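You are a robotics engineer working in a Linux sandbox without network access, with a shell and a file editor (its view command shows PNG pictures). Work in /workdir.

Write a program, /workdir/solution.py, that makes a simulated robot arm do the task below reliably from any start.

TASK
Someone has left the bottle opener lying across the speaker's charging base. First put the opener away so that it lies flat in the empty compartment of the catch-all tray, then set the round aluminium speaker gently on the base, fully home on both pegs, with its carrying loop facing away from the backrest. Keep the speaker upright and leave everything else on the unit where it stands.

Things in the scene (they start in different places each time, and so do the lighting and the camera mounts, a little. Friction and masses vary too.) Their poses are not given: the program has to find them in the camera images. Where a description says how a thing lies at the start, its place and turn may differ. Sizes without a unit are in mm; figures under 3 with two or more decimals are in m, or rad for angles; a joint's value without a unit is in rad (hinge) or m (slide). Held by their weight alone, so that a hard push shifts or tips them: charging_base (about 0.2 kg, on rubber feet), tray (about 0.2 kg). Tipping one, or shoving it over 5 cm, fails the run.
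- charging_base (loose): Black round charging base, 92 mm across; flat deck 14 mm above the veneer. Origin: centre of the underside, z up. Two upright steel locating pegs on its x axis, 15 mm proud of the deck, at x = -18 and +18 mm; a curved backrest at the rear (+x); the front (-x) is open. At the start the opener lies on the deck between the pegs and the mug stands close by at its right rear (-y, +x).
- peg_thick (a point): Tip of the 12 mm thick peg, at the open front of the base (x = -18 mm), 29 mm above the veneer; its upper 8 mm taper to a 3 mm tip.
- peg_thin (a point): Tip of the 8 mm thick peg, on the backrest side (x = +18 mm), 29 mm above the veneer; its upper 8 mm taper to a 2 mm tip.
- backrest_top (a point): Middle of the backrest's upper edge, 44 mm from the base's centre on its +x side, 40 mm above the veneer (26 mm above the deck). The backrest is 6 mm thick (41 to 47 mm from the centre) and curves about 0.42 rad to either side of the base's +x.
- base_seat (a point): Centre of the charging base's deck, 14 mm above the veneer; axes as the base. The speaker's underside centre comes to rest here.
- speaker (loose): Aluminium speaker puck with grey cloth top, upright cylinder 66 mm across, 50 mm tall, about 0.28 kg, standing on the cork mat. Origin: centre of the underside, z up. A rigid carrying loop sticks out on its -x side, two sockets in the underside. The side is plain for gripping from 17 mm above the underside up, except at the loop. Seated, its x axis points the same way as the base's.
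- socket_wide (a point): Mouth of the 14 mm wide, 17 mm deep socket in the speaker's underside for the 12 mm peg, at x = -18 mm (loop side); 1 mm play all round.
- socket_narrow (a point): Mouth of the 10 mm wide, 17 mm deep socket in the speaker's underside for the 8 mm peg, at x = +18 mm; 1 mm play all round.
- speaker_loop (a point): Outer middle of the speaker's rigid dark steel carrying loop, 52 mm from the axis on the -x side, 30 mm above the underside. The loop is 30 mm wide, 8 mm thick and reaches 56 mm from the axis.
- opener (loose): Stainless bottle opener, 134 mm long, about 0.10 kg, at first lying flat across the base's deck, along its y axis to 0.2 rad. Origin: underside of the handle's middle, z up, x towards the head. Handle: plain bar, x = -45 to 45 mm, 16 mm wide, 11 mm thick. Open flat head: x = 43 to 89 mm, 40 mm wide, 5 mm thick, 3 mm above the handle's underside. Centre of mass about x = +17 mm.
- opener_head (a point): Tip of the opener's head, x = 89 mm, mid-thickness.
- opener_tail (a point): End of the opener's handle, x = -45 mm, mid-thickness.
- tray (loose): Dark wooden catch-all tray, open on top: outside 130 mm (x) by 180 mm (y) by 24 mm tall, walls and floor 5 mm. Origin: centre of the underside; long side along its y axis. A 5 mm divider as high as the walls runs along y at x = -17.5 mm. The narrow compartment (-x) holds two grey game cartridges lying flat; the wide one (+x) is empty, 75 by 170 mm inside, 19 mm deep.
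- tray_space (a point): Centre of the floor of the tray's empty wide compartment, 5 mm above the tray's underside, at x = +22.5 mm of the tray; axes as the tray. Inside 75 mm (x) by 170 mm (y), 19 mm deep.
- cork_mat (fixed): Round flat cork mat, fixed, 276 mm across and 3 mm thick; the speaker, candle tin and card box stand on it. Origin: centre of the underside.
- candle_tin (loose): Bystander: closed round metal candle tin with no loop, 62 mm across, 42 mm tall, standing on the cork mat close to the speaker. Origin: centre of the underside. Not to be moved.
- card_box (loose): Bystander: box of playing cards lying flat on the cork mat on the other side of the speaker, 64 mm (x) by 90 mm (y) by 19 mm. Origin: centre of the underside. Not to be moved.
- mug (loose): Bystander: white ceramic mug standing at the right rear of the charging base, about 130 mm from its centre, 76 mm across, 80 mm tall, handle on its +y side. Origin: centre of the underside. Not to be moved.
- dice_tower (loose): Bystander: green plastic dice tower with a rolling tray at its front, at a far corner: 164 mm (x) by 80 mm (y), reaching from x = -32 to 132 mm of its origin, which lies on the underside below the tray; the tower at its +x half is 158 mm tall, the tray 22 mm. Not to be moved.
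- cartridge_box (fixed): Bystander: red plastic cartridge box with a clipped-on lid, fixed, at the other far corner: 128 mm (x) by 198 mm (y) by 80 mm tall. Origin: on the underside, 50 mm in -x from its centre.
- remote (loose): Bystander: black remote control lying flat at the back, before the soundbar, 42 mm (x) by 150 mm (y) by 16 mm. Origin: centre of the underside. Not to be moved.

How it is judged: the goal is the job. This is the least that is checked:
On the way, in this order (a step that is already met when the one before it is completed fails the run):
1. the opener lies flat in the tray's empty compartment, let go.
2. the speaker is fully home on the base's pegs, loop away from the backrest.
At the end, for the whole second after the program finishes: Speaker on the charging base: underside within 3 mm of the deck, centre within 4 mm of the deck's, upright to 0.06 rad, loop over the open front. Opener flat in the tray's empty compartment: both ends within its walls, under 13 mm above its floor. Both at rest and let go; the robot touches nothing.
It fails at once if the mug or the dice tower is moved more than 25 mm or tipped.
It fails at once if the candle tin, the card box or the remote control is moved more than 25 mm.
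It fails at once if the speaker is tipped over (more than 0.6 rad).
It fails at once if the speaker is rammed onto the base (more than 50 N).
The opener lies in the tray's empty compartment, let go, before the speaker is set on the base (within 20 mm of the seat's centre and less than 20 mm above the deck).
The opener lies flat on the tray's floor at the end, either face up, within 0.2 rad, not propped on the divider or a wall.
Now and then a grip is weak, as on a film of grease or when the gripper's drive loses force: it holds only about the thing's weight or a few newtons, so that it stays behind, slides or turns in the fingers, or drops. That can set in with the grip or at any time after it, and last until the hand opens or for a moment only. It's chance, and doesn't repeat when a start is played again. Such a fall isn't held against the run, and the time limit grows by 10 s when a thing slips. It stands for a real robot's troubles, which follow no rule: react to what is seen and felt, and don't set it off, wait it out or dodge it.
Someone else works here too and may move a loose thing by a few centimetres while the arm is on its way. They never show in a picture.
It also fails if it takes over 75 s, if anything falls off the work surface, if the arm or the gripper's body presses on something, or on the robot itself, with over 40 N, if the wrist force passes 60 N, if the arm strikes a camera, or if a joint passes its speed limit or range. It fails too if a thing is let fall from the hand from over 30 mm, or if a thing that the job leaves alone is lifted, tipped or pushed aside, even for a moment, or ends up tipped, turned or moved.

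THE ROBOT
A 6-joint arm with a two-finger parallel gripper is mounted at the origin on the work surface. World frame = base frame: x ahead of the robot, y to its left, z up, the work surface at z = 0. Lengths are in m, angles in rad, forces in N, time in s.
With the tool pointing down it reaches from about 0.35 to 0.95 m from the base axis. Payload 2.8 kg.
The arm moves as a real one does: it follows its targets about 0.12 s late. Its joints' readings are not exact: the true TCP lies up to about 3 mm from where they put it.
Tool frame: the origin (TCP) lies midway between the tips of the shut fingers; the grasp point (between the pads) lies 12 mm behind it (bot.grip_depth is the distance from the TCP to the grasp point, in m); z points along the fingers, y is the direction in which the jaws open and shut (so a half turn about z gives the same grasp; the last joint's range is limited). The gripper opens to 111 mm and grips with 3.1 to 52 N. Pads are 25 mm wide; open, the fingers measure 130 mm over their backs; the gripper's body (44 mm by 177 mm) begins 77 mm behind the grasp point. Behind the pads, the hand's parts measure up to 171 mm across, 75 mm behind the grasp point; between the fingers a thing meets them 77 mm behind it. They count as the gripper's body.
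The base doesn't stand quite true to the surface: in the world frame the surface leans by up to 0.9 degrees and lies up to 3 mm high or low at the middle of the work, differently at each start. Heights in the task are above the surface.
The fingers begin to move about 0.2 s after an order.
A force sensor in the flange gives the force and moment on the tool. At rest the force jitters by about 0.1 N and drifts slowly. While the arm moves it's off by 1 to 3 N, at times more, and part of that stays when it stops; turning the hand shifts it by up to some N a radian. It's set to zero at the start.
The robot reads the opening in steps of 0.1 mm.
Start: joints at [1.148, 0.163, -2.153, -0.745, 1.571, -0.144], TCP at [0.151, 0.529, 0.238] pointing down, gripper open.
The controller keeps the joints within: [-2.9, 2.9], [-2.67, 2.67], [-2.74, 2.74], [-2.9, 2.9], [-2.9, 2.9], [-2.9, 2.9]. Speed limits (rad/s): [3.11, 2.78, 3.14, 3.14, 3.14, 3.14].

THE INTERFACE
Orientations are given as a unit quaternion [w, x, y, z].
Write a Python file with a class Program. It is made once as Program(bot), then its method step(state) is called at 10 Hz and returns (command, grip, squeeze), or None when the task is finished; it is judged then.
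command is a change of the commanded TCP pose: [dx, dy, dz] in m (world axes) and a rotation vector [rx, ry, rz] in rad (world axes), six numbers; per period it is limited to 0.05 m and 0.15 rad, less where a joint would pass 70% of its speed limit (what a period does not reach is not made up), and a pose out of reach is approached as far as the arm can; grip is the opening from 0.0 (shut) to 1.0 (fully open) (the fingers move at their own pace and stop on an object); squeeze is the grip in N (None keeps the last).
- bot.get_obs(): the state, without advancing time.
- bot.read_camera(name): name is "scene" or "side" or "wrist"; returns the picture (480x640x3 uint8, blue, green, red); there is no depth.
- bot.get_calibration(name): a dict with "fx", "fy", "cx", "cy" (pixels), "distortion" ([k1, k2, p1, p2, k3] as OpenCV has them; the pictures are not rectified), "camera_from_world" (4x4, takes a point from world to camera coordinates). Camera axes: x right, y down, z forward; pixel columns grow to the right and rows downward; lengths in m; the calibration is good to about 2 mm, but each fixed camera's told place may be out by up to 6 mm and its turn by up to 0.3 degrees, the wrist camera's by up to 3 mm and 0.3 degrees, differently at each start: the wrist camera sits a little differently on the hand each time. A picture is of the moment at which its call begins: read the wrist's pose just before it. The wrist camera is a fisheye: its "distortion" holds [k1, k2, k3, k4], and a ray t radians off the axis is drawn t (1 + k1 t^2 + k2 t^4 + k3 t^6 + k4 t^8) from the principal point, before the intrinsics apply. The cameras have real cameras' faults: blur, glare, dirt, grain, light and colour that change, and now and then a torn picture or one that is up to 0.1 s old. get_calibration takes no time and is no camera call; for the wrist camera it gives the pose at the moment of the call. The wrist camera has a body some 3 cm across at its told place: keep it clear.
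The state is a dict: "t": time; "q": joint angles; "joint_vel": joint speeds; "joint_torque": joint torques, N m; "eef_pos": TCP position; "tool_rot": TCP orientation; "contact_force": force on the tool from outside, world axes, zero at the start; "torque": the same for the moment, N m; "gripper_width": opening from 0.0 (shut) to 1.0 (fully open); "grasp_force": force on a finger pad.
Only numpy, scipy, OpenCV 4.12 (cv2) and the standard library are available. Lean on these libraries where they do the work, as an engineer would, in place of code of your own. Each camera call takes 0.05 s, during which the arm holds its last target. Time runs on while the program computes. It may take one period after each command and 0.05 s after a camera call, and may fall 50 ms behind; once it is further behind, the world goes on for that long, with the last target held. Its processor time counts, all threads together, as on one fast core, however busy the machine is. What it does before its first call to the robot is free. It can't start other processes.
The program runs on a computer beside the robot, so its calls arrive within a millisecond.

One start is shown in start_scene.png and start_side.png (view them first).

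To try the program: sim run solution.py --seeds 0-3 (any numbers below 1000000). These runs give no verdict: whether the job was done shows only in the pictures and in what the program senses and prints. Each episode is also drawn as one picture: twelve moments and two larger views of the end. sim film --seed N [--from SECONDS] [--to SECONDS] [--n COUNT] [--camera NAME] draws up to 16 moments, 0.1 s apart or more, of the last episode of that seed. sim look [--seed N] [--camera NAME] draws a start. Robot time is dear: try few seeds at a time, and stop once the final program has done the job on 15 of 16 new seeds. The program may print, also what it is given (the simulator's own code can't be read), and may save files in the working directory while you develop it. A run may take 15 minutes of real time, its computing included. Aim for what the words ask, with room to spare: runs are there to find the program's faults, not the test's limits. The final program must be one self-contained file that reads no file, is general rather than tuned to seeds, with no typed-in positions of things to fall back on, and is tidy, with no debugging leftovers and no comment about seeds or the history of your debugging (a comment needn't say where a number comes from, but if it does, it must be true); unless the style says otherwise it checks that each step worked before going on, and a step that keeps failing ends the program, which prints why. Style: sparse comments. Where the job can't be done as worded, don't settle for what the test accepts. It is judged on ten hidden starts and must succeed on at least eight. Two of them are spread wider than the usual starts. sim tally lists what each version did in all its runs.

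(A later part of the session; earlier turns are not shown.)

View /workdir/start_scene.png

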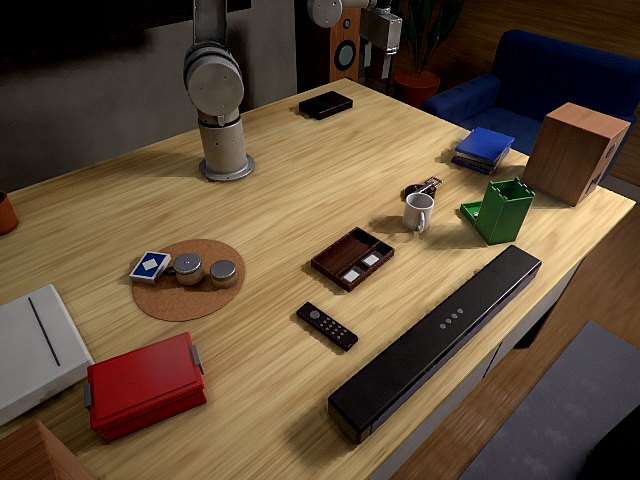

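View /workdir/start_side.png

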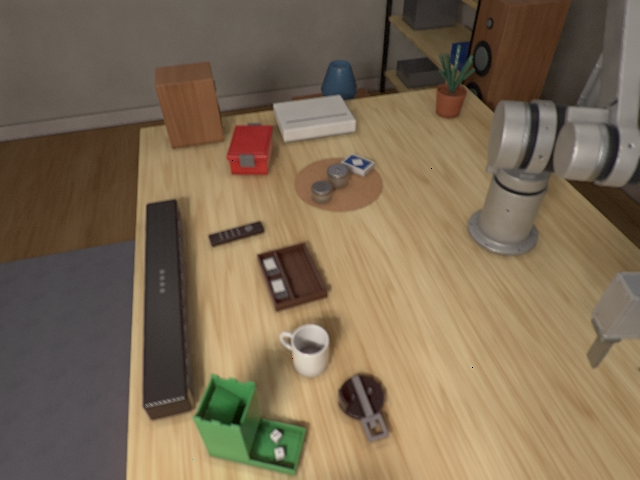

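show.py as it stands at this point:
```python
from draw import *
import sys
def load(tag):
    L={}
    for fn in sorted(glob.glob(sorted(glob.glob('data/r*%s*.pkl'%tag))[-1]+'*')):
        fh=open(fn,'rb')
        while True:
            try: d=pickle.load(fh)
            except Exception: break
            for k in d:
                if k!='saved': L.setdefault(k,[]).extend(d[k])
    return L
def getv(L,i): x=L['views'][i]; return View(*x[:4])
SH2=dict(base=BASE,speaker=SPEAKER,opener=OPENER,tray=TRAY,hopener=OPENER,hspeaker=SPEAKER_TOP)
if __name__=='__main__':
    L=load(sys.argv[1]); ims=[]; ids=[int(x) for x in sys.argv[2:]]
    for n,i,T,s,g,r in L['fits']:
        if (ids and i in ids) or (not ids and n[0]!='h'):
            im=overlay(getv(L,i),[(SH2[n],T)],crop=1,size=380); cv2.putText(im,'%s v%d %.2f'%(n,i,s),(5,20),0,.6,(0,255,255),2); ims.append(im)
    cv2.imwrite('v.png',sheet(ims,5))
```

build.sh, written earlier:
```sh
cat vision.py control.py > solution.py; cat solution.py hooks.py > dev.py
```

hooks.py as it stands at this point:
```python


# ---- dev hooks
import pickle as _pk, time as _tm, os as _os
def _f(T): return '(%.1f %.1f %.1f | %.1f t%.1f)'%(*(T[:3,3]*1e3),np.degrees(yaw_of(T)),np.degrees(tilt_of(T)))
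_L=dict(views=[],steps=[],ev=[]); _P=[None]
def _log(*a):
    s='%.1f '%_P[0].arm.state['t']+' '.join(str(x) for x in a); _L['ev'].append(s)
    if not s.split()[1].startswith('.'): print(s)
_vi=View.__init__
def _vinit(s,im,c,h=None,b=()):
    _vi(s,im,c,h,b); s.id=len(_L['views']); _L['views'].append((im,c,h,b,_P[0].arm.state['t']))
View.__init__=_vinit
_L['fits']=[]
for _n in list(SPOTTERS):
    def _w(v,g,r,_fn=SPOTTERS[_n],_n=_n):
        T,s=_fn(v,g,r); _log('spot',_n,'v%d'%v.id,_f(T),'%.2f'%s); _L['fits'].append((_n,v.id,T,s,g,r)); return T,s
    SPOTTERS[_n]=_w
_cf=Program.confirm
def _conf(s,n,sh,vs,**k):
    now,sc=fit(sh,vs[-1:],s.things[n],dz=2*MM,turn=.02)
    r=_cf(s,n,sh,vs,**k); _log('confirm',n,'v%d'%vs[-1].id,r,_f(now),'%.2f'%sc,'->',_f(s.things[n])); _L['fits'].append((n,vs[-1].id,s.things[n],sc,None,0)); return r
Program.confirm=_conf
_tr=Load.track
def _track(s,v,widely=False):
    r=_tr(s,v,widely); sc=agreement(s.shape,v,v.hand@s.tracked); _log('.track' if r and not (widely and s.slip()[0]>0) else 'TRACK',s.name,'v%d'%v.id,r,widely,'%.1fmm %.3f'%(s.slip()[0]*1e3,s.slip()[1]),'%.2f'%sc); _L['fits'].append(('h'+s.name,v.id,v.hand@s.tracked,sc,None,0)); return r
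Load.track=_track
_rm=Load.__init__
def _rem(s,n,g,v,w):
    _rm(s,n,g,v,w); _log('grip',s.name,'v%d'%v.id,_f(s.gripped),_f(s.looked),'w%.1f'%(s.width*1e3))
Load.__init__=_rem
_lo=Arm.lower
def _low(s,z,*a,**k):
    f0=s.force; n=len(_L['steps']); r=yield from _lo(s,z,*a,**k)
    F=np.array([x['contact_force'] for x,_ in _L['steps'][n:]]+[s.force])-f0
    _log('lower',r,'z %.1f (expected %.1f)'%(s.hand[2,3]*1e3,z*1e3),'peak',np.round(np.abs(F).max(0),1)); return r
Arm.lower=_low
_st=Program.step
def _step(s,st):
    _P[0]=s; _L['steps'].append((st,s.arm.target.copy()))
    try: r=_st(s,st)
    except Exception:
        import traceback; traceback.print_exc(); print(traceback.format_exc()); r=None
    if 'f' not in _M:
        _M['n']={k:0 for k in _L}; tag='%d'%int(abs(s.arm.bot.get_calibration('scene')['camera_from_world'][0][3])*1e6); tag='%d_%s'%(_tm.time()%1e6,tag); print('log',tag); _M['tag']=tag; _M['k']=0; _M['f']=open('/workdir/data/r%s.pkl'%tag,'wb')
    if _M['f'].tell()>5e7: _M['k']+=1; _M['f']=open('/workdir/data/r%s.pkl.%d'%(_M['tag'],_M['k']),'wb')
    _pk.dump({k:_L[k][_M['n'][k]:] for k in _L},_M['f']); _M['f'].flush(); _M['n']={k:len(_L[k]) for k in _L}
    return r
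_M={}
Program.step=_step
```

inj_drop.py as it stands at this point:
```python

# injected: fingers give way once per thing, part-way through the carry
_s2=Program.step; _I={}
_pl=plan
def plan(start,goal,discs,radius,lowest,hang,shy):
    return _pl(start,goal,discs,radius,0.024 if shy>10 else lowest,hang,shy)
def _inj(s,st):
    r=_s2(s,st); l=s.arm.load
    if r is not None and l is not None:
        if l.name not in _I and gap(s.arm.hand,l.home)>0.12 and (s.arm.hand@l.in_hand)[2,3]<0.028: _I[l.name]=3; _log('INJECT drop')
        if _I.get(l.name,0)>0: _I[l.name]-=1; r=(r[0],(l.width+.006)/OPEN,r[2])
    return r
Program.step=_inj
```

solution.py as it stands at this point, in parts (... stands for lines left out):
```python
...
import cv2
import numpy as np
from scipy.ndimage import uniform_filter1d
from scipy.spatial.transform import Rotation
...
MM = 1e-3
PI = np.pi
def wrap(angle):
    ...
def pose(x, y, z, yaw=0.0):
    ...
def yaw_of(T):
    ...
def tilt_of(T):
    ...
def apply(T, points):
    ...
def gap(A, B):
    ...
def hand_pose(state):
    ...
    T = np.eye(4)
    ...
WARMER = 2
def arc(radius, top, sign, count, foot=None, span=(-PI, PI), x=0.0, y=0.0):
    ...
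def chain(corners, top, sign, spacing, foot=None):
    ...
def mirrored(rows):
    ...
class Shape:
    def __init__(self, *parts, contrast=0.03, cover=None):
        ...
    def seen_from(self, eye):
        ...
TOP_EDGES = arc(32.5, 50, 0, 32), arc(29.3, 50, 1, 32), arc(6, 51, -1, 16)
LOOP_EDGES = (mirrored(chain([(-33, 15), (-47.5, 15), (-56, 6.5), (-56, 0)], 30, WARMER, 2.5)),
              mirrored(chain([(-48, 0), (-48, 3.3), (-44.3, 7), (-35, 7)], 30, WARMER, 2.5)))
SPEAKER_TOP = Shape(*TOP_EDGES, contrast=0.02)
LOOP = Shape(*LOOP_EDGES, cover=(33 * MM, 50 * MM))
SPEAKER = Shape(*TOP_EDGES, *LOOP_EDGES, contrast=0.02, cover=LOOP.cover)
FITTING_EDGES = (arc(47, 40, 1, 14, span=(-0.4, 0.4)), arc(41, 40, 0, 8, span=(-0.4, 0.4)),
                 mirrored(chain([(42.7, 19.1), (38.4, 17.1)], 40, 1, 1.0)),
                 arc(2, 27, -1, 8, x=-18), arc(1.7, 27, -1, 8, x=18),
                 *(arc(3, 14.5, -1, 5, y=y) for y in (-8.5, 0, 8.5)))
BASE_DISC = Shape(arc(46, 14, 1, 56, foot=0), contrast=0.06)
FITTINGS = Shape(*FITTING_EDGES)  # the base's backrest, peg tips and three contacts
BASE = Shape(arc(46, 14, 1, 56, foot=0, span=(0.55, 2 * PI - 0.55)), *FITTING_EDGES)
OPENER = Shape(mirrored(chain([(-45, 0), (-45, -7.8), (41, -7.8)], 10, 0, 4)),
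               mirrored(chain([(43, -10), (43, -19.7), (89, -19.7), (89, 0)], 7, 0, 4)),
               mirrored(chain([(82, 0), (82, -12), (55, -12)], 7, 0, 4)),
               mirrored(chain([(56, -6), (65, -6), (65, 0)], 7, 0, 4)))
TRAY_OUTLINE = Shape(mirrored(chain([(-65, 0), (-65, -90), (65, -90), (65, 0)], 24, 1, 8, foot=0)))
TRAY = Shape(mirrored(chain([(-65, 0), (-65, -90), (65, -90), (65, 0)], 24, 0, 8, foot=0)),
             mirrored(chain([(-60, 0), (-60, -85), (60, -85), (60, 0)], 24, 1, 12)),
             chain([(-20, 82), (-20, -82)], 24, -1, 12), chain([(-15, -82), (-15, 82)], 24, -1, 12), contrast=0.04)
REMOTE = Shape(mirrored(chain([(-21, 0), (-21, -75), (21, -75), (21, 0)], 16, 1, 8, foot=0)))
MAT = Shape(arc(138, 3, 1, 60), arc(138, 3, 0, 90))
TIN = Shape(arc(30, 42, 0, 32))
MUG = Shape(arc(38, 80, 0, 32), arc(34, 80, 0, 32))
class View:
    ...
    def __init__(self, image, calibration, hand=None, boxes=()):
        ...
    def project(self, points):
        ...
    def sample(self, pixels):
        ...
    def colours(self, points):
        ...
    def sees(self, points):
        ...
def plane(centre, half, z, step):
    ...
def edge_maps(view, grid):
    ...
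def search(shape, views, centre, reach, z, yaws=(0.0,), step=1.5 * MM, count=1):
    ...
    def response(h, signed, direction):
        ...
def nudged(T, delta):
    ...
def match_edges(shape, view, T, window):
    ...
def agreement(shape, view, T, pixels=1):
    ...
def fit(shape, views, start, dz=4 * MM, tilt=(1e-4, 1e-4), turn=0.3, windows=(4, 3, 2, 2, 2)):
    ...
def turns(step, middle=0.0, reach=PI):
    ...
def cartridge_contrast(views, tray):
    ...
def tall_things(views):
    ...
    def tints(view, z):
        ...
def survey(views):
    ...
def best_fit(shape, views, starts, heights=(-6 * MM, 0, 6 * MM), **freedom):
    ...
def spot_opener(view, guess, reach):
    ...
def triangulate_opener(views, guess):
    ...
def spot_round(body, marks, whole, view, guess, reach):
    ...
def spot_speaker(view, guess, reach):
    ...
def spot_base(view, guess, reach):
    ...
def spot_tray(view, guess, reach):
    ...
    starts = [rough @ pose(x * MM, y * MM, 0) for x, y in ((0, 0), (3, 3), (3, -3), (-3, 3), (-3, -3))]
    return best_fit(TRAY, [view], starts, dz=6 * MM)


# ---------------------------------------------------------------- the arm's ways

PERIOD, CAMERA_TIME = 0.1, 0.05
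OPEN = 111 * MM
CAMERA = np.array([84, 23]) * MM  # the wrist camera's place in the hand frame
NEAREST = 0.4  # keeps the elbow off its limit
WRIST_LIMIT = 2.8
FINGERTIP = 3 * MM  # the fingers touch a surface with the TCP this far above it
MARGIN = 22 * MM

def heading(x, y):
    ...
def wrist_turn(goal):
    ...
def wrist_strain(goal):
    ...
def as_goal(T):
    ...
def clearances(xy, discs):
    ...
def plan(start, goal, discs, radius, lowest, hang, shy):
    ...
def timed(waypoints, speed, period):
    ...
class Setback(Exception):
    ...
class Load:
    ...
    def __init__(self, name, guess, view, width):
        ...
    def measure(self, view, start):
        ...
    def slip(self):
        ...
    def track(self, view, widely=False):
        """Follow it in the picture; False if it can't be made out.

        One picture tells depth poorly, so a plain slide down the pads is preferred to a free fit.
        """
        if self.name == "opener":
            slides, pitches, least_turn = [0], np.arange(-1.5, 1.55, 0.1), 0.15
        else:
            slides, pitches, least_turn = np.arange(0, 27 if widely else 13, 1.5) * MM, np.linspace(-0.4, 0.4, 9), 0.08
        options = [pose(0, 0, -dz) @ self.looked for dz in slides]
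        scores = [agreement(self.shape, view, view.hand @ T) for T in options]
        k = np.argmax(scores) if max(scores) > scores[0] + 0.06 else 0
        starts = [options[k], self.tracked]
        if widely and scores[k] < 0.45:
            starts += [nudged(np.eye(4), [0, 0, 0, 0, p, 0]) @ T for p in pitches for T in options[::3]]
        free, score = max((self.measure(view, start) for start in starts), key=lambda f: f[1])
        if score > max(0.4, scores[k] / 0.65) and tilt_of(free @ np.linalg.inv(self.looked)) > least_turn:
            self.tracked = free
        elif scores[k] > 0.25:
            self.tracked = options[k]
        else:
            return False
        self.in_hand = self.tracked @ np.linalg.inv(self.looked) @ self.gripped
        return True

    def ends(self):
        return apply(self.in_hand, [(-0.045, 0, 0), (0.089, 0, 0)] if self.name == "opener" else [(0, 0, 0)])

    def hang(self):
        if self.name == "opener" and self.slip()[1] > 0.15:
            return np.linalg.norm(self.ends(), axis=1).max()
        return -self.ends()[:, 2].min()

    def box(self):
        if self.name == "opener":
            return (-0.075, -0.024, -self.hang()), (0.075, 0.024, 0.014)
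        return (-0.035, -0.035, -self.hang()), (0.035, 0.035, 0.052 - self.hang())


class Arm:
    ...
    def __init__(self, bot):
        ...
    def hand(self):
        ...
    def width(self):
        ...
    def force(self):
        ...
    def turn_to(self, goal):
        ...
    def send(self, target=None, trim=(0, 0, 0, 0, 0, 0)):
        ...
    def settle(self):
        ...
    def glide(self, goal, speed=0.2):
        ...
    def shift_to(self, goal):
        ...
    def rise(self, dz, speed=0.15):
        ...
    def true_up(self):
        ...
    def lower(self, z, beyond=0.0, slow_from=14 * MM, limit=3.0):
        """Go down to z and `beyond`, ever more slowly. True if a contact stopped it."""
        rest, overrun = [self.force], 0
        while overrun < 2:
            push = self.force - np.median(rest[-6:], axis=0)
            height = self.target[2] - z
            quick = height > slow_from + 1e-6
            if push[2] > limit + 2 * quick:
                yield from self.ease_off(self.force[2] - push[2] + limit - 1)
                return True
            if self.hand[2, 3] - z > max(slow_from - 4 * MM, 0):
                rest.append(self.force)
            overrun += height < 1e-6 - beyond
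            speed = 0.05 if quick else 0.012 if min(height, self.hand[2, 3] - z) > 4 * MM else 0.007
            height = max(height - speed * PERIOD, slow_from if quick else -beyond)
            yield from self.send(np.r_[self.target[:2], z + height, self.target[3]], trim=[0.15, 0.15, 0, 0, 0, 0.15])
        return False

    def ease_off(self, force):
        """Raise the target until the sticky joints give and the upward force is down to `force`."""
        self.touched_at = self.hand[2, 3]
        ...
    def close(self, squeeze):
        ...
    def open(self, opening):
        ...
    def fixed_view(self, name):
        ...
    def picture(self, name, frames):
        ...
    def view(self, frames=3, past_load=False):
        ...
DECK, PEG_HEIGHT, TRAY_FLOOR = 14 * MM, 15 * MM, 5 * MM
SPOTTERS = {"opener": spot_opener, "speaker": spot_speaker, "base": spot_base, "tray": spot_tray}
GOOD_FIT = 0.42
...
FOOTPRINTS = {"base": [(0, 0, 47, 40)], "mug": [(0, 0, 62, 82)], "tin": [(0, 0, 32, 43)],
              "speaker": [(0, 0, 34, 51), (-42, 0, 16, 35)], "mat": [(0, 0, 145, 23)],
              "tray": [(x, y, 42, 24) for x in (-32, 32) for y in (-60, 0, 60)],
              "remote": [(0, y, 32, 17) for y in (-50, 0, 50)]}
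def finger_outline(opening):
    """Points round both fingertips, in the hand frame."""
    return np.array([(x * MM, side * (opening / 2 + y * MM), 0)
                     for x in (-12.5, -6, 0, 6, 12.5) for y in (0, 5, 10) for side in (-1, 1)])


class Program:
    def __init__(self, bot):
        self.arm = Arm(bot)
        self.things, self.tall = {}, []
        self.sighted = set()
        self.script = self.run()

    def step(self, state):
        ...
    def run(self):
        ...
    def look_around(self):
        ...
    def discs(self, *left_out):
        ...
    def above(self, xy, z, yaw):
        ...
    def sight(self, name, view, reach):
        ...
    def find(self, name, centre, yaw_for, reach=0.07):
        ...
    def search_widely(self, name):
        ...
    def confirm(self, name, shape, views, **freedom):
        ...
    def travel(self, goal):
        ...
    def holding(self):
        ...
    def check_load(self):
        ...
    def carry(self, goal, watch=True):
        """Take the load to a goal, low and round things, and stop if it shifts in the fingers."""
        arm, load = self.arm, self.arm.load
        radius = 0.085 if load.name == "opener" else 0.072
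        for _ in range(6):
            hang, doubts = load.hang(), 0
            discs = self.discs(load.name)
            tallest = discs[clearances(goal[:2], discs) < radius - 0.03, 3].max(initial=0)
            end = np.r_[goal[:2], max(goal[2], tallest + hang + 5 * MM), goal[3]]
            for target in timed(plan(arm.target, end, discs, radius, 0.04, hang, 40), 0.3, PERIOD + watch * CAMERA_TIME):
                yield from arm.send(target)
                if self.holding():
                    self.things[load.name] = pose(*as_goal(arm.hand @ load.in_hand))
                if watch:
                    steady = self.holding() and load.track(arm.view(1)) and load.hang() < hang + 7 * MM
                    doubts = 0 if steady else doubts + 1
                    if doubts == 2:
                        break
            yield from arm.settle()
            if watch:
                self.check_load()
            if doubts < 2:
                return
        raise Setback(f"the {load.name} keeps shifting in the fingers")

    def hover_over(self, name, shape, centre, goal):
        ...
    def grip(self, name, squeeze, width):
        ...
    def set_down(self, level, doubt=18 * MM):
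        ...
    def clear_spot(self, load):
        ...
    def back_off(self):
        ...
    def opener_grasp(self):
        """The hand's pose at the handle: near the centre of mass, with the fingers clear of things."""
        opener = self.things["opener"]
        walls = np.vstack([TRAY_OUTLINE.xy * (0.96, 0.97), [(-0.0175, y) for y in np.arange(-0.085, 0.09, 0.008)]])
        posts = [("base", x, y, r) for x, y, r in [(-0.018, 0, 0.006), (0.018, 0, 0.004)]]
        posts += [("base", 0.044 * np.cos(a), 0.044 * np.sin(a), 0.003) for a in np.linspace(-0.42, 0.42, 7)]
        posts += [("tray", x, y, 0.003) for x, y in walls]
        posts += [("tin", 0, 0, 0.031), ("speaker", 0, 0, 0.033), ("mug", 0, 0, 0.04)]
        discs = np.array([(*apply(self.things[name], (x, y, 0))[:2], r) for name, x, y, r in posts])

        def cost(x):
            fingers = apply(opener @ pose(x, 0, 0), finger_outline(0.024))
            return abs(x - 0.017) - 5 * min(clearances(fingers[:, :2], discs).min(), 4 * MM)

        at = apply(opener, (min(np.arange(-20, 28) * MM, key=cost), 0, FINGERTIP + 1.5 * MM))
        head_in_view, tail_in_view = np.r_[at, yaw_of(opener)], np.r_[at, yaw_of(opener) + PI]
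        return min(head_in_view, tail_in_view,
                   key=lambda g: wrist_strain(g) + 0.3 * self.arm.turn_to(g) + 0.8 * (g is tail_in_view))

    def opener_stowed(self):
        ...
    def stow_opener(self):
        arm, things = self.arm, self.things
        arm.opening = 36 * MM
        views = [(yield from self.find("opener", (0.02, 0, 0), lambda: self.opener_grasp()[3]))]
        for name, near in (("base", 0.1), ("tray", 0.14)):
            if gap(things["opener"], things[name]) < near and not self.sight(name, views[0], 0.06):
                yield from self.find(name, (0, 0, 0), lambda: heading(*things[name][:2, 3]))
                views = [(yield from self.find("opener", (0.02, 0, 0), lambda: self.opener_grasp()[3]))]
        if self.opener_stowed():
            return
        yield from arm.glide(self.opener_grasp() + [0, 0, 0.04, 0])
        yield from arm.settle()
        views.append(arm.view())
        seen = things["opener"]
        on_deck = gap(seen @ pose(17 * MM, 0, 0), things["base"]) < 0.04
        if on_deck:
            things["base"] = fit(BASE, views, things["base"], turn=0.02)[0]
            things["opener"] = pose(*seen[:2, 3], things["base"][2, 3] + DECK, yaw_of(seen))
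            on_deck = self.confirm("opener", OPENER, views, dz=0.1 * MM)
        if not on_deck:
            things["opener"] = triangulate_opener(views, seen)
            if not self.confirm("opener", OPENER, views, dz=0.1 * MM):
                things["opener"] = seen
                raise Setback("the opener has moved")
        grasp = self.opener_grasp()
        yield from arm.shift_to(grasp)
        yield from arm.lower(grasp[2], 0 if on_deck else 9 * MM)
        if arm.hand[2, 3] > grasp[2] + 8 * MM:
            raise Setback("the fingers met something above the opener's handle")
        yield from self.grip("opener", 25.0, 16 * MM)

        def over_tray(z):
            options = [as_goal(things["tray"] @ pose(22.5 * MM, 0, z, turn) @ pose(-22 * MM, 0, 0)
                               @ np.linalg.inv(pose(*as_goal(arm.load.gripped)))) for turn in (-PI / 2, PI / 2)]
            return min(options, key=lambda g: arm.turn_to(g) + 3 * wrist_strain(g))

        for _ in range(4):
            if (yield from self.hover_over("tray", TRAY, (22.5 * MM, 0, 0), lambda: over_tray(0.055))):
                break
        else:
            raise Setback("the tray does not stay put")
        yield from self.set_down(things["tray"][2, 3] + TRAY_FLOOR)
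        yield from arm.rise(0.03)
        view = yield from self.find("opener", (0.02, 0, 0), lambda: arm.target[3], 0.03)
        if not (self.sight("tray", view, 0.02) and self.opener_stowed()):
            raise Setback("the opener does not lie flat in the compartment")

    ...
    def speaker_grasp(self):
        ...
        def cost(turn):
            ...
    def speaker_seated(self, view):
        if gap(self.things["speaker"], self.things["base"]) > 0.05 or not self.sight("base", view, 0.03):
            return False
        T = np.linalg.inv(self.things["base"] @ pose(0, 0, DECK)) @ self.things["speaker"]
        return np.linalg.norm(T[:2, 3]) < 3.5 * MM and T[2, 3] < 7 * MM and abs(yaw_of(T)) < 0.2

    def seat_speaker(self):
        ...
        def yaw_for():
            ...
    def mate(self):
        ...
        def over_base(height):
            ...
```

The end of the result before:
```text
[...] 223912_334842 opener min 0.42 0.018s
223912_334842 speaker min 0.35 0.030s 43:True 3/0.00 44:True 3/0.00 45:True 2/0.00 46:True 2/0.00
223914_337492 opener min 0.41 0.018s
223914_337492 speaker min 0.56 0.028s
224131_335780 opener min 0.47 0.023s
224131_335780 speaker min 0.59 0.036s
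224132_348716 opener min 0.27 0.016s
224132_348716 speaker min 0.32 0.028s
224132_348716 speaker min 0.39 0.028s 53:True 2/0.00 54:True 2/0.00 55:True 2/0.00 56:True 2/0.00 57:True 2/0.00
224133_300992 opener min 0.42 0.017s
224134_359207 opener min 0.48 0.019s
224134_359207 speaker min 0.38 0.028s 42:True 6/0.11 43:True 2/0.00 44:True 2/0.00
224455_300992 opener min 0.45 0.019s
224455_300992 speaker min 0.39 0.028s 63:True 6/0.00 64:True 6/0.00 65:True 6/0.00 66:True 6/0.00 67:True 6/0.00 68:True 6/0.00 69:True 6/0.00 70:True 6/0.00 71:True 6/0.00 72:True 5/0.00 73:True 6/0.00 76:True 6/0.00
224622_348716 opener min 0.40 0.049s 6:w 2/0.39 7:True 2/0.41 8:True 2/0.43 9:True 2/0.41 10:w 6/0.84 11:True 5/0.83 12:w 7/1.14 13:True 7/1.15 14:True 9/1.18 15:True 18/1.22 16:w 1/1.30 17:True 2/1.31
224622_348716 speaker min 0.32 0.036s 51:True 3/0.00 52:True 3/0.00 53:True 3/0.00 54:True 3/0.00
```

```bash
cd /workdir; python3 - <<'E'
def sub(s,a,b):
    assert s.count(a)==1,(s.count(a),a); return s.replace(a,b)
s=open('/workdir/control.py').read()
s=sub(s,''' > 0.05 or not self.sight("base", view, 0.03):
            return False
''',''' > 0.06:
            return False
        rim = search(BASE_DISC, [view], self.things["base"][:2, 3], 0.04, self.things["base"][2, 3])[0][0]
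        starts = [self.things["base"], rim @ pose(0, 0, 0, yaw_of(self.things["base"]))]
        self.things["base"] = best_fit(BASE, [view], starts, [0], dz=2 * MM, turn=0.1)[0]
''')
open('/workdir/control.py','w').write(s)
s=open('/workdir/hooks.py').read()
s=s.replace("_lo=Arm.lower","""_ss=Program.speaker_seated
def _seat(s,v):
    r=_ss(s,v)
    if gap(s.things['base'],s.things['speaker'])<.06: _log('seated',r,_f(np.linalg.inv(s.things['base']@pose(0,0,DECK))@s.things['speaker']))
    return r
Program.speaker_seated=_seat
_lo=Arm.lower""")
open('/workdir/hooks.py','w').write(s)
s=open('/workdir/inj_drop.py').read()
s=s.replace("    return _pl(start,goal,discs,radius,0.024 if shy>10 else lowest,hang,shy)","""    if shy<10: return _pl(start,goal,discs,radius,lowest,hang,shy)
    g=goal.copy(); g[2]=0.02+hang; W=_pl(start,g,discs,radius,0.02,hang,shy); W[-1,2]=goal[2]; W[-4:-1,2]=np.maximum(W[-4:-1,2],goal[2]); return W""").replace("_I[l.name]=3","_I[l.name]=4")
open('/workdir/inj_drop.py','w').write(s)
E
sh build.sh; cat dev.py inj_drop.py > dev_drop.py;  sim run dev_drop.py --seeds 11,8,12
```

```text
seed 11: ran (31.17 s, 2.22 s of it while the program computed)
  peaks (forces smoothed over 0.04 s; joint_speed as a share of its limit): {'wrist_N': 12.12, 'joint_speed': 0.36}
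  printed:
    log 224911_305483
    5.1 spot opener v3 (407.3 289.7 4.9 | 66.1 t0.0) 0.64
    5.1 spot base v3 (412.0 295.6 -8.6 | -26.6 t0.0) 0.58
    6.7 confirm opener v4 True (407.3 288.7 5.3 | 65.7 t0.0) 0.53 -> (407.0 289.2 7.5 | 65.9 t0.0)
    8.6 lower True z 21.8 (expected 12.0) peak [2.  1.2 8.3]
    8.6 s: the fingers met something above the opener's handle
    10.4 spot opener v5 (408.4 290.2 1.3 | 66.3 t0.0) 0.66
    10.4 spot base v5 (412.5 295.4 -9.1 | -26.8 t0.0) 0.57
    12.1 confirm opener v6 True (408.5 287.5 3.5 | 66.9 t0.0) 0.49 -> (407.4 289.1 6.9 | 65.8 t0.0)
    13.8 lower True z 20.7 (expected 11.4) peak [ 1.4  4.  10.4]
    13.8 s: the fingers met something above the opener's handle
    15.7 spot opener v7 (409.0 290.0 0.9 | 66.8 t0.0) 0.63
    15.7 spot base v7 (412.5 295.1 -8.9 | -26.5 t0.0) 0.60
    17.3 confirm opener v8 True (408.9 287.7 3.9 | 67.0 t0.0) 0.51 -> (408.7 288.4 6.9 | 67.2 t0.0)
    18.9 lower True z 21.8 (expected 11.4) peak [5.1 5.2 9.7]
    18.9 s: the fingers met something above the opener's handle
    20.8 spot opener v9 (409.7 290.2 -1.5 | 66.7 t0.0) 0.64
    20.8 spot base v9 (413.2 294.4 -9.5 | -26.5 t0.0) 0.56
    22.4 confirm opener v10 True (409.4 286.8 1.8 | 67.3 t0.0) 0.54 -> (408.3 288.3 7.2 | 66.1 t0.0)
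    24.2 lower True z 21.1 (expected 11.7) peak [ 5.7  3.3 11.4]
    24.2 s: the fingers met something above the opener's handle
    26.0 spot opener v11 (409.9 289.7 -1.1 | 66.7 t0.0) 0.66
    26.0 spot base v11 (413.6 294.2 -9.5 | -26.7 t0.0) 0.59
    27.6 confirm opener v12 True (409.9 286.9 3.8 | 67.0 t0.0) 0.50 -> (408.8 288.0 6.6 | 66.2 t0.0)
    29.2 lower True z 21.3 (expected 11.1) peak [1.8 3.9 9.4]
    29.2 s: the fingers met something above the opener's handle
    Giving up: five tries to put the opener away failed.
seed 8: ran (46.88 s, 1.68 s of it while the program computed)
  peaks (forces smoothed over 0.04 s; joint_speed as a share of its limit): {'wrist_N': 14.23, 'joint_speed': 0.44}; upsets: ['tray was moved 16 mm at 13.1 s']
  printed:
    log 224924_300992
    5.2 spot opener v3 (450.5 402.3 12.5 | 101.5 t0.0) 0.59
    5.2 spot base v3 (454.6 394.3 -1.4 | 16.6 t0.0) 0.64
    6.6 confirm opener v4 True (451.5 401.0 11.9 | 101.6 t0.0) 0.59 -> (450.7 401.9 13.8 | 101.4 t0.0)
    8.9 lower False z 18.8 (expected 18.3) peak [1.  1.2 1.2]
    9.6 grip opener v5 (-17.2 1.0 -4.9 | -0.1 t0.0) (-17.2 1.0 -4.1 | -0.2 t0.4) w15.7
    10.6 TRACK opener v6 True True 0.0mm 0.000 0.51
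    14.1 TRACK opener v28 True True 0.0mm 0.000 0.56
    14.3 spot tray v29 (636.6 -86.0 -7.9 | -87.3 t0.0) 0.61
    15.6 confirm tray v30 True (638.4 -87.5 -2.5 | -87.3 t0.0) 0.61 -> (636.6 -86.3 -7.7 | -87.2 t0.0)
    15.8 TRACK opener v31 True True 0.0mm 0.000 0.55
    16.7 INJECT drop
    17.8 lower True z 16.3 (expected 2.3) peak [ 0.7  2.1 12.4]
    19.9 spot opener v32 (617.3 -111.5 1.5 | 1.2 t0.0) 0.79
    19.9 spot tray v32 (631.2 -86.4 -9.1 | -87.3 t0.0) 0.70
    21.7 spot speaker v33 (394.5 -401.3 1.8 | -35.5 t0.0) 0.79
    22.9 confirm speaker v34 True (394.6 -400.4 3.6 | -35.4 t0.0) 0.73 -> (394.7 -400.9 4.0 | -35.0 t0.0)
    24.1 lower False z 30.1 (expected 31.0) peak [1.7 1.2 1.2]
    24.8 grip speaker v35 (0.2 1.4 -26.3 | 9.2 t0.1) (0.4 1.5 -26.3 | 9.2 t0.5) w65.5
    25.7 TRACK speaker v36 True True 0.0mm 0.000 0.68
    27.3 INJECT drop
    27.7 TRACK speaker v49 False False 6.0mm 0.000 0.10
    27.9 TRACK speaker v50 False False 6.0mm 0.000 0.07
    28.4 s: the speaker has slipped
    30.5 spot speaker v51 (424.0 -12.4 -3.7 | -13.6 t0.0) 0.82
    31.7 spot speaker v52 (425.0 -10.6 -1.9 | -13.4 t0.0) 0.74
    32.8 confirm speaker v53 True (426.0 -10.3 0.0 | -12.7 t0.0) 0.59 -> (425.2 -10.5 -1.2 | -13.0 t0.0)
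    34.1 lower False z 25.2 (expected 25.8) peak [1.3 0.9 1. ]
    34.8 grip speaker v54 (-0.1 0.6 -27.4 | 0.4 t0.0) (4.0 1.3 -24.4 | 0.4 t2.6) w65.5
    35.7 TRACK speaker v55 True True 0.0mm 0.000 0.46
    37.9 TRACK speaker v68 True True 0.0mm 0.000 0.54
    38.0 spot base v69 (454.5 396.1 -2.3 | 16.5 t0.0) 0.65
    39.2 confirm base v70 True (453.2 394.9 -2.4 | 15.6 t0.0) 0.63 -> (454.3 395.5 1.3 | 17.0 t0.0)
    39.4 TRACK speaker v71 True True 0.0mm 0.000 0.52
    43.2 lower True z 41.0 (expected 42.7) peak [ 4.   5.3 11.9]
    43.3 TRACK speaker v72 True True 0.0mm 0.000 0.50
    45.5 spot speaker v73 (456.3 397.5 12.6 | 16.2 t0.0) 0.64
    45.5 seated True (0.9 0.6 -0.3 | -0.1 t0.0)
    Done: the opener is in the tray and the speaker is on its base.
seed 12: ran (42.07 s, 2.02 s of it while the program computed)
  peaks (forces smoothed over 0.04 s; joint_speed as a share of its limit): {'wrist_N': 40.85, 'joint_speed': 0.51}
  printed:
    log 224931_314730
    5.0 spot opener v3 (424.9 -228.1 14.7 | 71.1 t0.0) 0.79
    5.0 spot base v3 (426.0 -227.5 0.1 | -18.2 t0.0) 0.62
    6.4 confirm opener v4 True (423.9 -228.2 16.4 | 70.8 t0.0) 0.72 -> (424.2 -228.3 16.0 | 70.8 t0.0)
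    8.7 lower False z 21.0 (expected 20.5) peak [1.3 1.8 1. ]
    9.5 grip opener v5 (-23.1 0.4 -4.9 | -0.1 t0.0) (-23.0 0.8 -2.7 | -0.2 t0.4) w15.7
    13.6 spot tray v25 (531.9 374.3 -2.2 | 15.9 t0.0) 0.51
    15.0 confirm tray v26 True (530.6 373.8 -1.0 | 15.1 t0.0) 0.62 -> (531.2 373.8 -1.6 | 15.2 t0.0)
    16.7 INJECT drop
    18.2 lower True z 15.8 (expected 8.2) peak [ 4.4  1.4 15.6]
    20.3 spot opener v28 (561.4 359.2 3.5 | 105.6 t0.0) 0.76
    20.3 spot tray v28 (531.7 373.5 -0.8 | 14.7 t0.0) 0.61
    22.8 spot speaker v29 (559.2 -24.6 4.1 | 113.0 t0.0) 0.76
    25.8 spot speaker v30 (558.2 -24.4 3.6 | 112.6 t0.0) 0.75
    27.1 confirm speaker v31 True (557.8 -23.7 6.6 | 112.9 t0.0) 0.69 -> (558.2 -24.3 5.3 | 112.6 t0.0)
    28.4 lower False z 31.2 (expected 32.3) peak [1.2 0.8 0.8]
    29.1 grip speaker v32 (0.1 -0.2 -26.6 | -0.0 t0.0) (0.6 -0.5 -24.1 | -0.0 t0.7) w65.5
    30.1 TRACK speaker v33 True True 0.0mm 0.000 0.56
    34.1 TRACK speaker v57 True True 0.0mm 0.000 0.38
    34.4 spot base v58 (426.9 -227.8 -1.5 | -18.3 t0.0) 0.70
    35.6 confirm base v59 True (426.0 -227.4 -0.8 | -18.3 t0.0) 0.70 -> (426.5 -227.9 1.2 | -18.1 t0.0)
    35.7 TRACK speaker v60 True True 0.0mm 0.000 0.41
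    37.4 INJECT drop
    38.4 lower True z 46.1 (expected 41.8) peak [10.2 13.  31.7]
    38.5 TRACK speaker v61 True True 3.0mm 0.000 0.35
    40.7 spot speaker v62 (426.3 -228.9 16.0 | -18.8 t0.0) 0.71
    40.7 seated True (0.0 -0.3 2.2 | -0.7 t0.0)
    Done: the opener is in the tray and the speaker is on its base.
seed 8 drawn, picture: /workdir/pics/film_35_8.png
seed 11 drawn, picture: /workdir/pics/film_35_11.png
seed 12 drawn, picture: /workdir/pics/film_35_12.png
3 run
```

```bash
cd /workdir; cat > t9.py <<'E'
from show import *
ims=[]
for t in ['224911','224924','224931','223898','223909','223912','223914','224131','224132','224134']:
    L=load(t); v=getv(L,2); im=np.uint8(255*np.clip(v.image/np.percentile(v.image[250:370,250:480],99),0,1)**.7)
    im=cv2.resize(im,None,fx=5,fy=5,interpolation=cv2.INTER_CUBIC)
    P=np.array([(x,s*y,z) for x in(-12.5,12.5) for y in (55.5,65) for s in (-1,1) for z in (0,)])*MM
    for p in (v.project(apply(v.hand,P))+.5)*5-.5: cv2.circle(im,(int(p[0]),int(p[1])),2,(0,0,255),-1)
    ims.append(np.hstack([im[1400:1700,1250:1430],im[1400:1700,2080:2280]]))
cv2.imwrite('v.png',sheet(ims,5))
E
python3 t9.py
```

View /workdir/v.png

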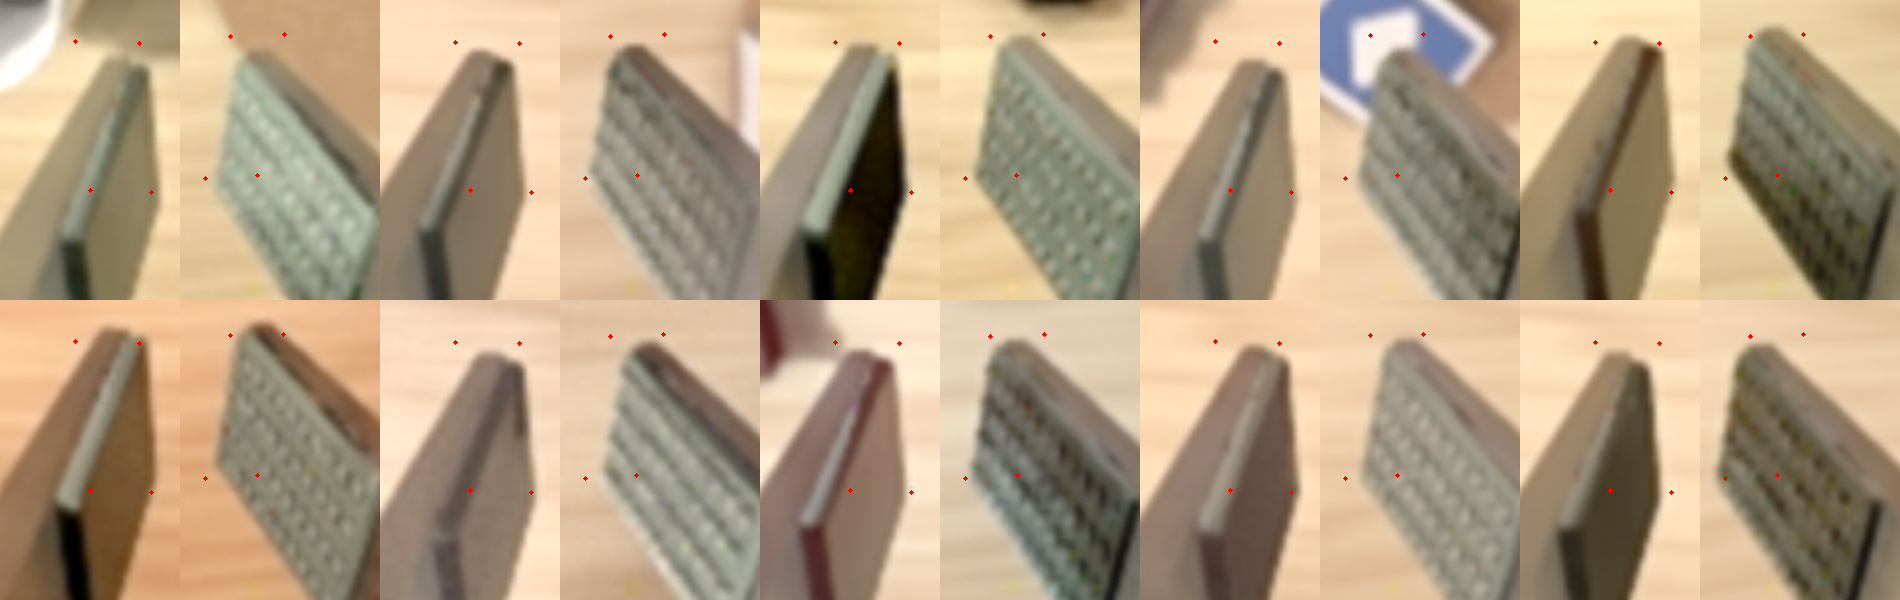

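```bash
cd /workdir; python3 - <<'E'
def sub(s,a,b):
    assert s.count(a)==1,(s.count(a),a); return s.replace(a,b)
s=open('/workdir/control.py').read()
s=sub(s,'''            return abs(x - 0.017) - 5 * min(clearances(fingers[:, :2], discs).min(), 4 * MM)
''','''            to_head = 43 * MM - PAD / 2 - x
            return 0.05 * abs(x - 17 * MM) - min(clearances(fingers[:, :2], discs).min(), to_head, self.finger_room)
''')
s=sub(s,"np.arange(-20, 28) * MM","np.arange(-32, 27) * MM")
s=sub(s,"OPEN = 111 * MM","OPEN, PAD = 111 * MM, 25 * MM")
s=sub(s,"[(x * MM, side * (opening / 2 + y * MM), 0)\n                     for x in (-12.5, -6, 0, 6, 12.5) for y in (0, 5, 10) for side in (-1, 1)]","[(x, side * (opening / 2 + y * MM), 0)\n                     for x in np.linspace(-PAD / 2, PAD / 2, 5) for y in (0, 3, 6, 10) for side in (-1, 1)]")
s=sub(s,"        self.sighted = set()\n","        self.sighted = set()\n        self.finger_room = 7 * MM  # wanted beside the pads at the opener\n")
s=sub(s,'''            raise Setback("the fingers met something above''','''            self.finger_room += 3 * MM
            raise Setback("the fingers met something above''')
s=sub(s,'''            return (-0.075, -0.024, -self.hang()), (0.075, 0.024, 0.014)''','''            x = self.ends()[:, 0]
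            return (x.min() - 0.004, -0.024, -self.hang()), (x.max() + 0.004, 0.024, 0.014)''')
s=sub(s,"    def box(self):",'''    def radius(self):
        return 0.015 + (np.linalg.norm(self.ends(), axis=1).max() if self.name == "opener" else 0.057)

    def box(self):''')
s=sub(s,'''        radius = 0.085 if load.name == "opener" else 0.072\n''',"        radius = load.radius()\n")
open('/workdir/control.py','w').write(s)
s=open('/workdir/hooks.py').read()
s=s.replace("'.track' if r and not (widely and s.slip()[0]>0)","'.track' if r and not (widely and s.slip()[0]>1e-5)")
open('/workdir/hooks.py','w').write(s)
s=open('/workdir/inj_drop.py').read()
s=s.replace("gap(s.arm.hand,l.home)>0.12 and (s.arm.hand@l.in_hand)[2,3]<0.028","l.name=='opener' and gap(s.arm.hand,l.home)>0.2 and (s.arm.hand@l.in_hand)[2,3]<0.04")
open('/workdir/inj_drop.py','w').write(s)
E
sh build.sh; cat dev.py inj_drop.py > dev_drop.py;  sim run dev_drop.py --seeds 11,3,5 | grep -v confirm
```

```text
seed 11: ran (43.57 s, 2.02 s of it while the program computed)
  peaks (forces smoothed over 0.04 s; joint_speed as a share of its limit): {'wrist_N': 18.75, 'joint_speed': 0.4}
  printed:
    log 225090_305483
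    4.6 spot opener v3 (406.7 290.1 5.0 | 66.0 t0.0) 0.58
    4.6 spot base v3 (411.6 296.0 -9.9 | -26.7 t0.0) 0.59
    8.3 lower False z 13.0 (expected 12.6) peak [0.8 1.5 0.8]
    9.1 grip opener v5 (17.4 0.4 -5.1 | -0.7 t0.0) (17.7 -0.2 -7.0 | -0.5 t1.8) w15.7
    13.5 spot tray v28 (452.2 -47.7 -6.6 | 4.1 t0.0) 0.76
    15.4 INJECT drop
    16.9 lower True z 14.5 (expected 3.8) peak [ 1.7  2.2 19.2]
    19.2 spot opener v31 (475.4 -71.3 -0.5 | 101.7 t0.0) 0.72
    19.2 spot tray v31 (452.9 -47.5 -6.4 | 4.2 t0.0) 0.70
    22.3 spot speaker v32 (444.6 -308.8 -2.8 | 164.8 t0.0) 0.75
    25.7 spot speaker v33 (451.3 -308.7 -2.6 | 164.0 t0.0) 0.76
    28.3 lower False z 24.0 (expected 25.3) peak [1.5 1.6 1.3]
    28.9 grip speaker v35 (0.6 -1.7 -26.7 | -8.3 t0.0) (2.3 -1.4 -25.0 | -8.3 t1.0) w65.5
    35.1 spot base v68 (408.8 298.2 -11.1 | -26.4 t0.0) 0.69
    39.8 lower True z 34.4 (expected 31.9) peak [ 7.3  2.8 13.7]
    42.1 spot speaker v72 (410.0 299.3 6.1 | -26.3 t0.0) 0.60
    42.1 seated True (0.4 0.9 1.2 | -0.4 t0.0)
    Done: the opener is in the tray and the speaker is on its base.
seed 3: ran (47.52 s, 1.62 s of it while the program computed)
  peaks (forces smoothed over 0.04 s; joint_speed as a share of its limit): {'wrist_N': 20.66, 'joint_speed': 0.42}; upsets: ['tray was moved 25 mm at 0.8 s']
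  printed:
    log 225090_320813
    5.7 spot opener v3 (469.1 52.2 10.3 | 90.2 t0.0) 0.57
    5.7 spot base v3 (470.4 45.0 -6.0 | 4.6 t0.0) 0.69
    9.6 lower False z 15.5 (expected 15.0) peak [1.  1.5 0.6]
    10.3 grip opener v5 (-17.7 0.1 -4.9 | -0.5 t0.0) (-17.8 0.6 -1.9 | -0.8 t1.6) w16.0
    11.1 s: the opener has slipped
    13.1 spot opener v6 (475.6 52.5 -4.7 | 89.7 t0.0) 0.63
    13.1 spot base v6 (470.8 44.9 -6.0 | 4.8 t0.0) 0.72
    16.6 lower False z 13.6 (expected 13.1) peak [2.  1.4 1.4]
    17.4 grip opener v8 (-18.5 -0.2 -4.9 | -0.6 t0.0) (-18.4 0.3 -1.4 | -0.6 t0.5) w15.8
    20.3 spot tray v20 (335.0 388.6 -4.9 | 6.2 t0.0) 0.73
    21.6 spot tray v26 (334.9 389.1 -4.5 | 6.2 t0.0) 0.77
    23.6 INJECT drop
    25.3 lower True z 15.4 (expected 5.6) peak [ 3.2  1.9 14.6]
    27.5 spot opener v29 (362.8 371.1 3.1 | 96.8 t0.0) 0.77
    27.5 spot tray v29 (335.1 388.4 -4.8 | 6.2 t0.0) 0.82
    30.5 spot speaker v30 (413.7 -343.4 -5.3 | 1.4 t0.0) 0.76
    32.5 spot speaker v31 (413.0 -343.7 -6.5 | -0.3 t0.0) 0.78
    35.0 lower False z 21.3 (expected 23.0) peak [1.2 0.4 0.9]
    35.7 grip speaker v33 (-0.7 0.0 -26.4 | -16.8 t0.1) (3.1 -0.5 -24.4 | -16.8 t3.3) w65.5
    39.1 spot base v49 (471.1 45.8 -7.4 | 4.5 t0.0) 0.61
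    43.9 lower True z 37.4 (expected 37.5) peak [13.3  1.8 20.3]
    46.1 spot speaker v53 (472.7 46.0 10.1 | 6.1 t0.0) 0.68
    46.1 seated True (-0.0 0.8 0.8 | 1.0 t0.0)
    Done: the opener is in the tray and the speaker is on its base.
seed 5: ran (51.83 s, 1.53 s of it while the program computed)
  peaks (forces smoothed over 0.04 s; joint_speed as a share of its limit): {'wrist_N': 29.81, 'joint_speed': 0.55}
  printed:
    log 225090_334842
    4.7 spot opener v3 (512.6 -314.1 7.7 | 76.4 t0.0) 0.57
    4.7 spot base v3 (508.7 -324.6 -7.8 | -12.5 t0.0) 0.68
    8.6 lower False z 13.4 (expected 13.0) peak [0.9 1.2 0.8]
    9.3 grip opener v5 (-16.5 0.4 -5.0 | -0.9 t0.0) (-16.9 0.3 -6.4 | -1.0 t0.8) w15.7
    11.8 INJECT drop
    12.3 TRACK opener v19 False False 0.0mm 0.000 0.17
    12.4 TRACK opener v20 False False 0.0mm 0.000 0.08
    12.8 s: the opener has slipped
    14.7 spot opener v21 (392.0 -95.1 -6.1 | 41.4 t0.0) 0.66
    15.9 spot opener v22 (390.2 -92.3 -13.1 | 40.6 t0.0) 0.63
    20.2 lower True z -0.0 (expected 1.0) peak [13.3  1.7 28.5]
    21.0 grip opener v24 (-18.2 -0.3 -4.6 | -0.4 t0.1) (-17.8 -0.2 -5.2 | -0.3 t1.7) w15.8
    24.0 spot tray v37 (530.8 100.2 -3.5 | -95.4 t0.0) 0.65
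    28.8 lower True z 7.9 (expected 6.4) peak [ 1.1  0.8 11.3]
    31.0 spot opener v40 (507.5 77.3 -0.2 | -4.4 t0.0) 0.73
    31.0 spot tray v40 (530.3 100.0 -4.7 | -95.6 t0.0) 0.62
    32.5 spot speaker v41 (386.1 340.8 3.1 | -118.6 t0.0) 0.62
    35.7 spot speaker v42 (382.1 339.8 1.8 | -119.8 t0.0) 0.61
    38.2 lower False z 29.9 (expected 31.7) peak [1.5 0.8 1.2]
    38.9 grip speaker v44 (0.3 -0.7 -26.4 | -7.7 t0.1) (0.4 -0.7 -26.6 | -7.7 t0.2) w65.5
    43.7 spot base v69 (509.5 -327.6 -10.0 | -12.4 t0.0) 0.67
    48.2 lower True z 35.4 (expected 33.1) peak [4.7 1.9 9.5]
    50.5 spot speaker v73 (510.1 -329.1 6.5 | -12.2 t0.0) 0.71
    50.5 seated True (0.6 0.3 0.2 | 0.2 t0.0)
    Done: the opener is in the tray and the speaker is on its base.
seed 3 drawn, picture: /workdir/pics/film_38_3.png
seed 5 drawn, picture: /workdir/pics/film_38_5.png
seed 11 drawn, picture: /workdir/pics/film_38_11.png
3 run
```

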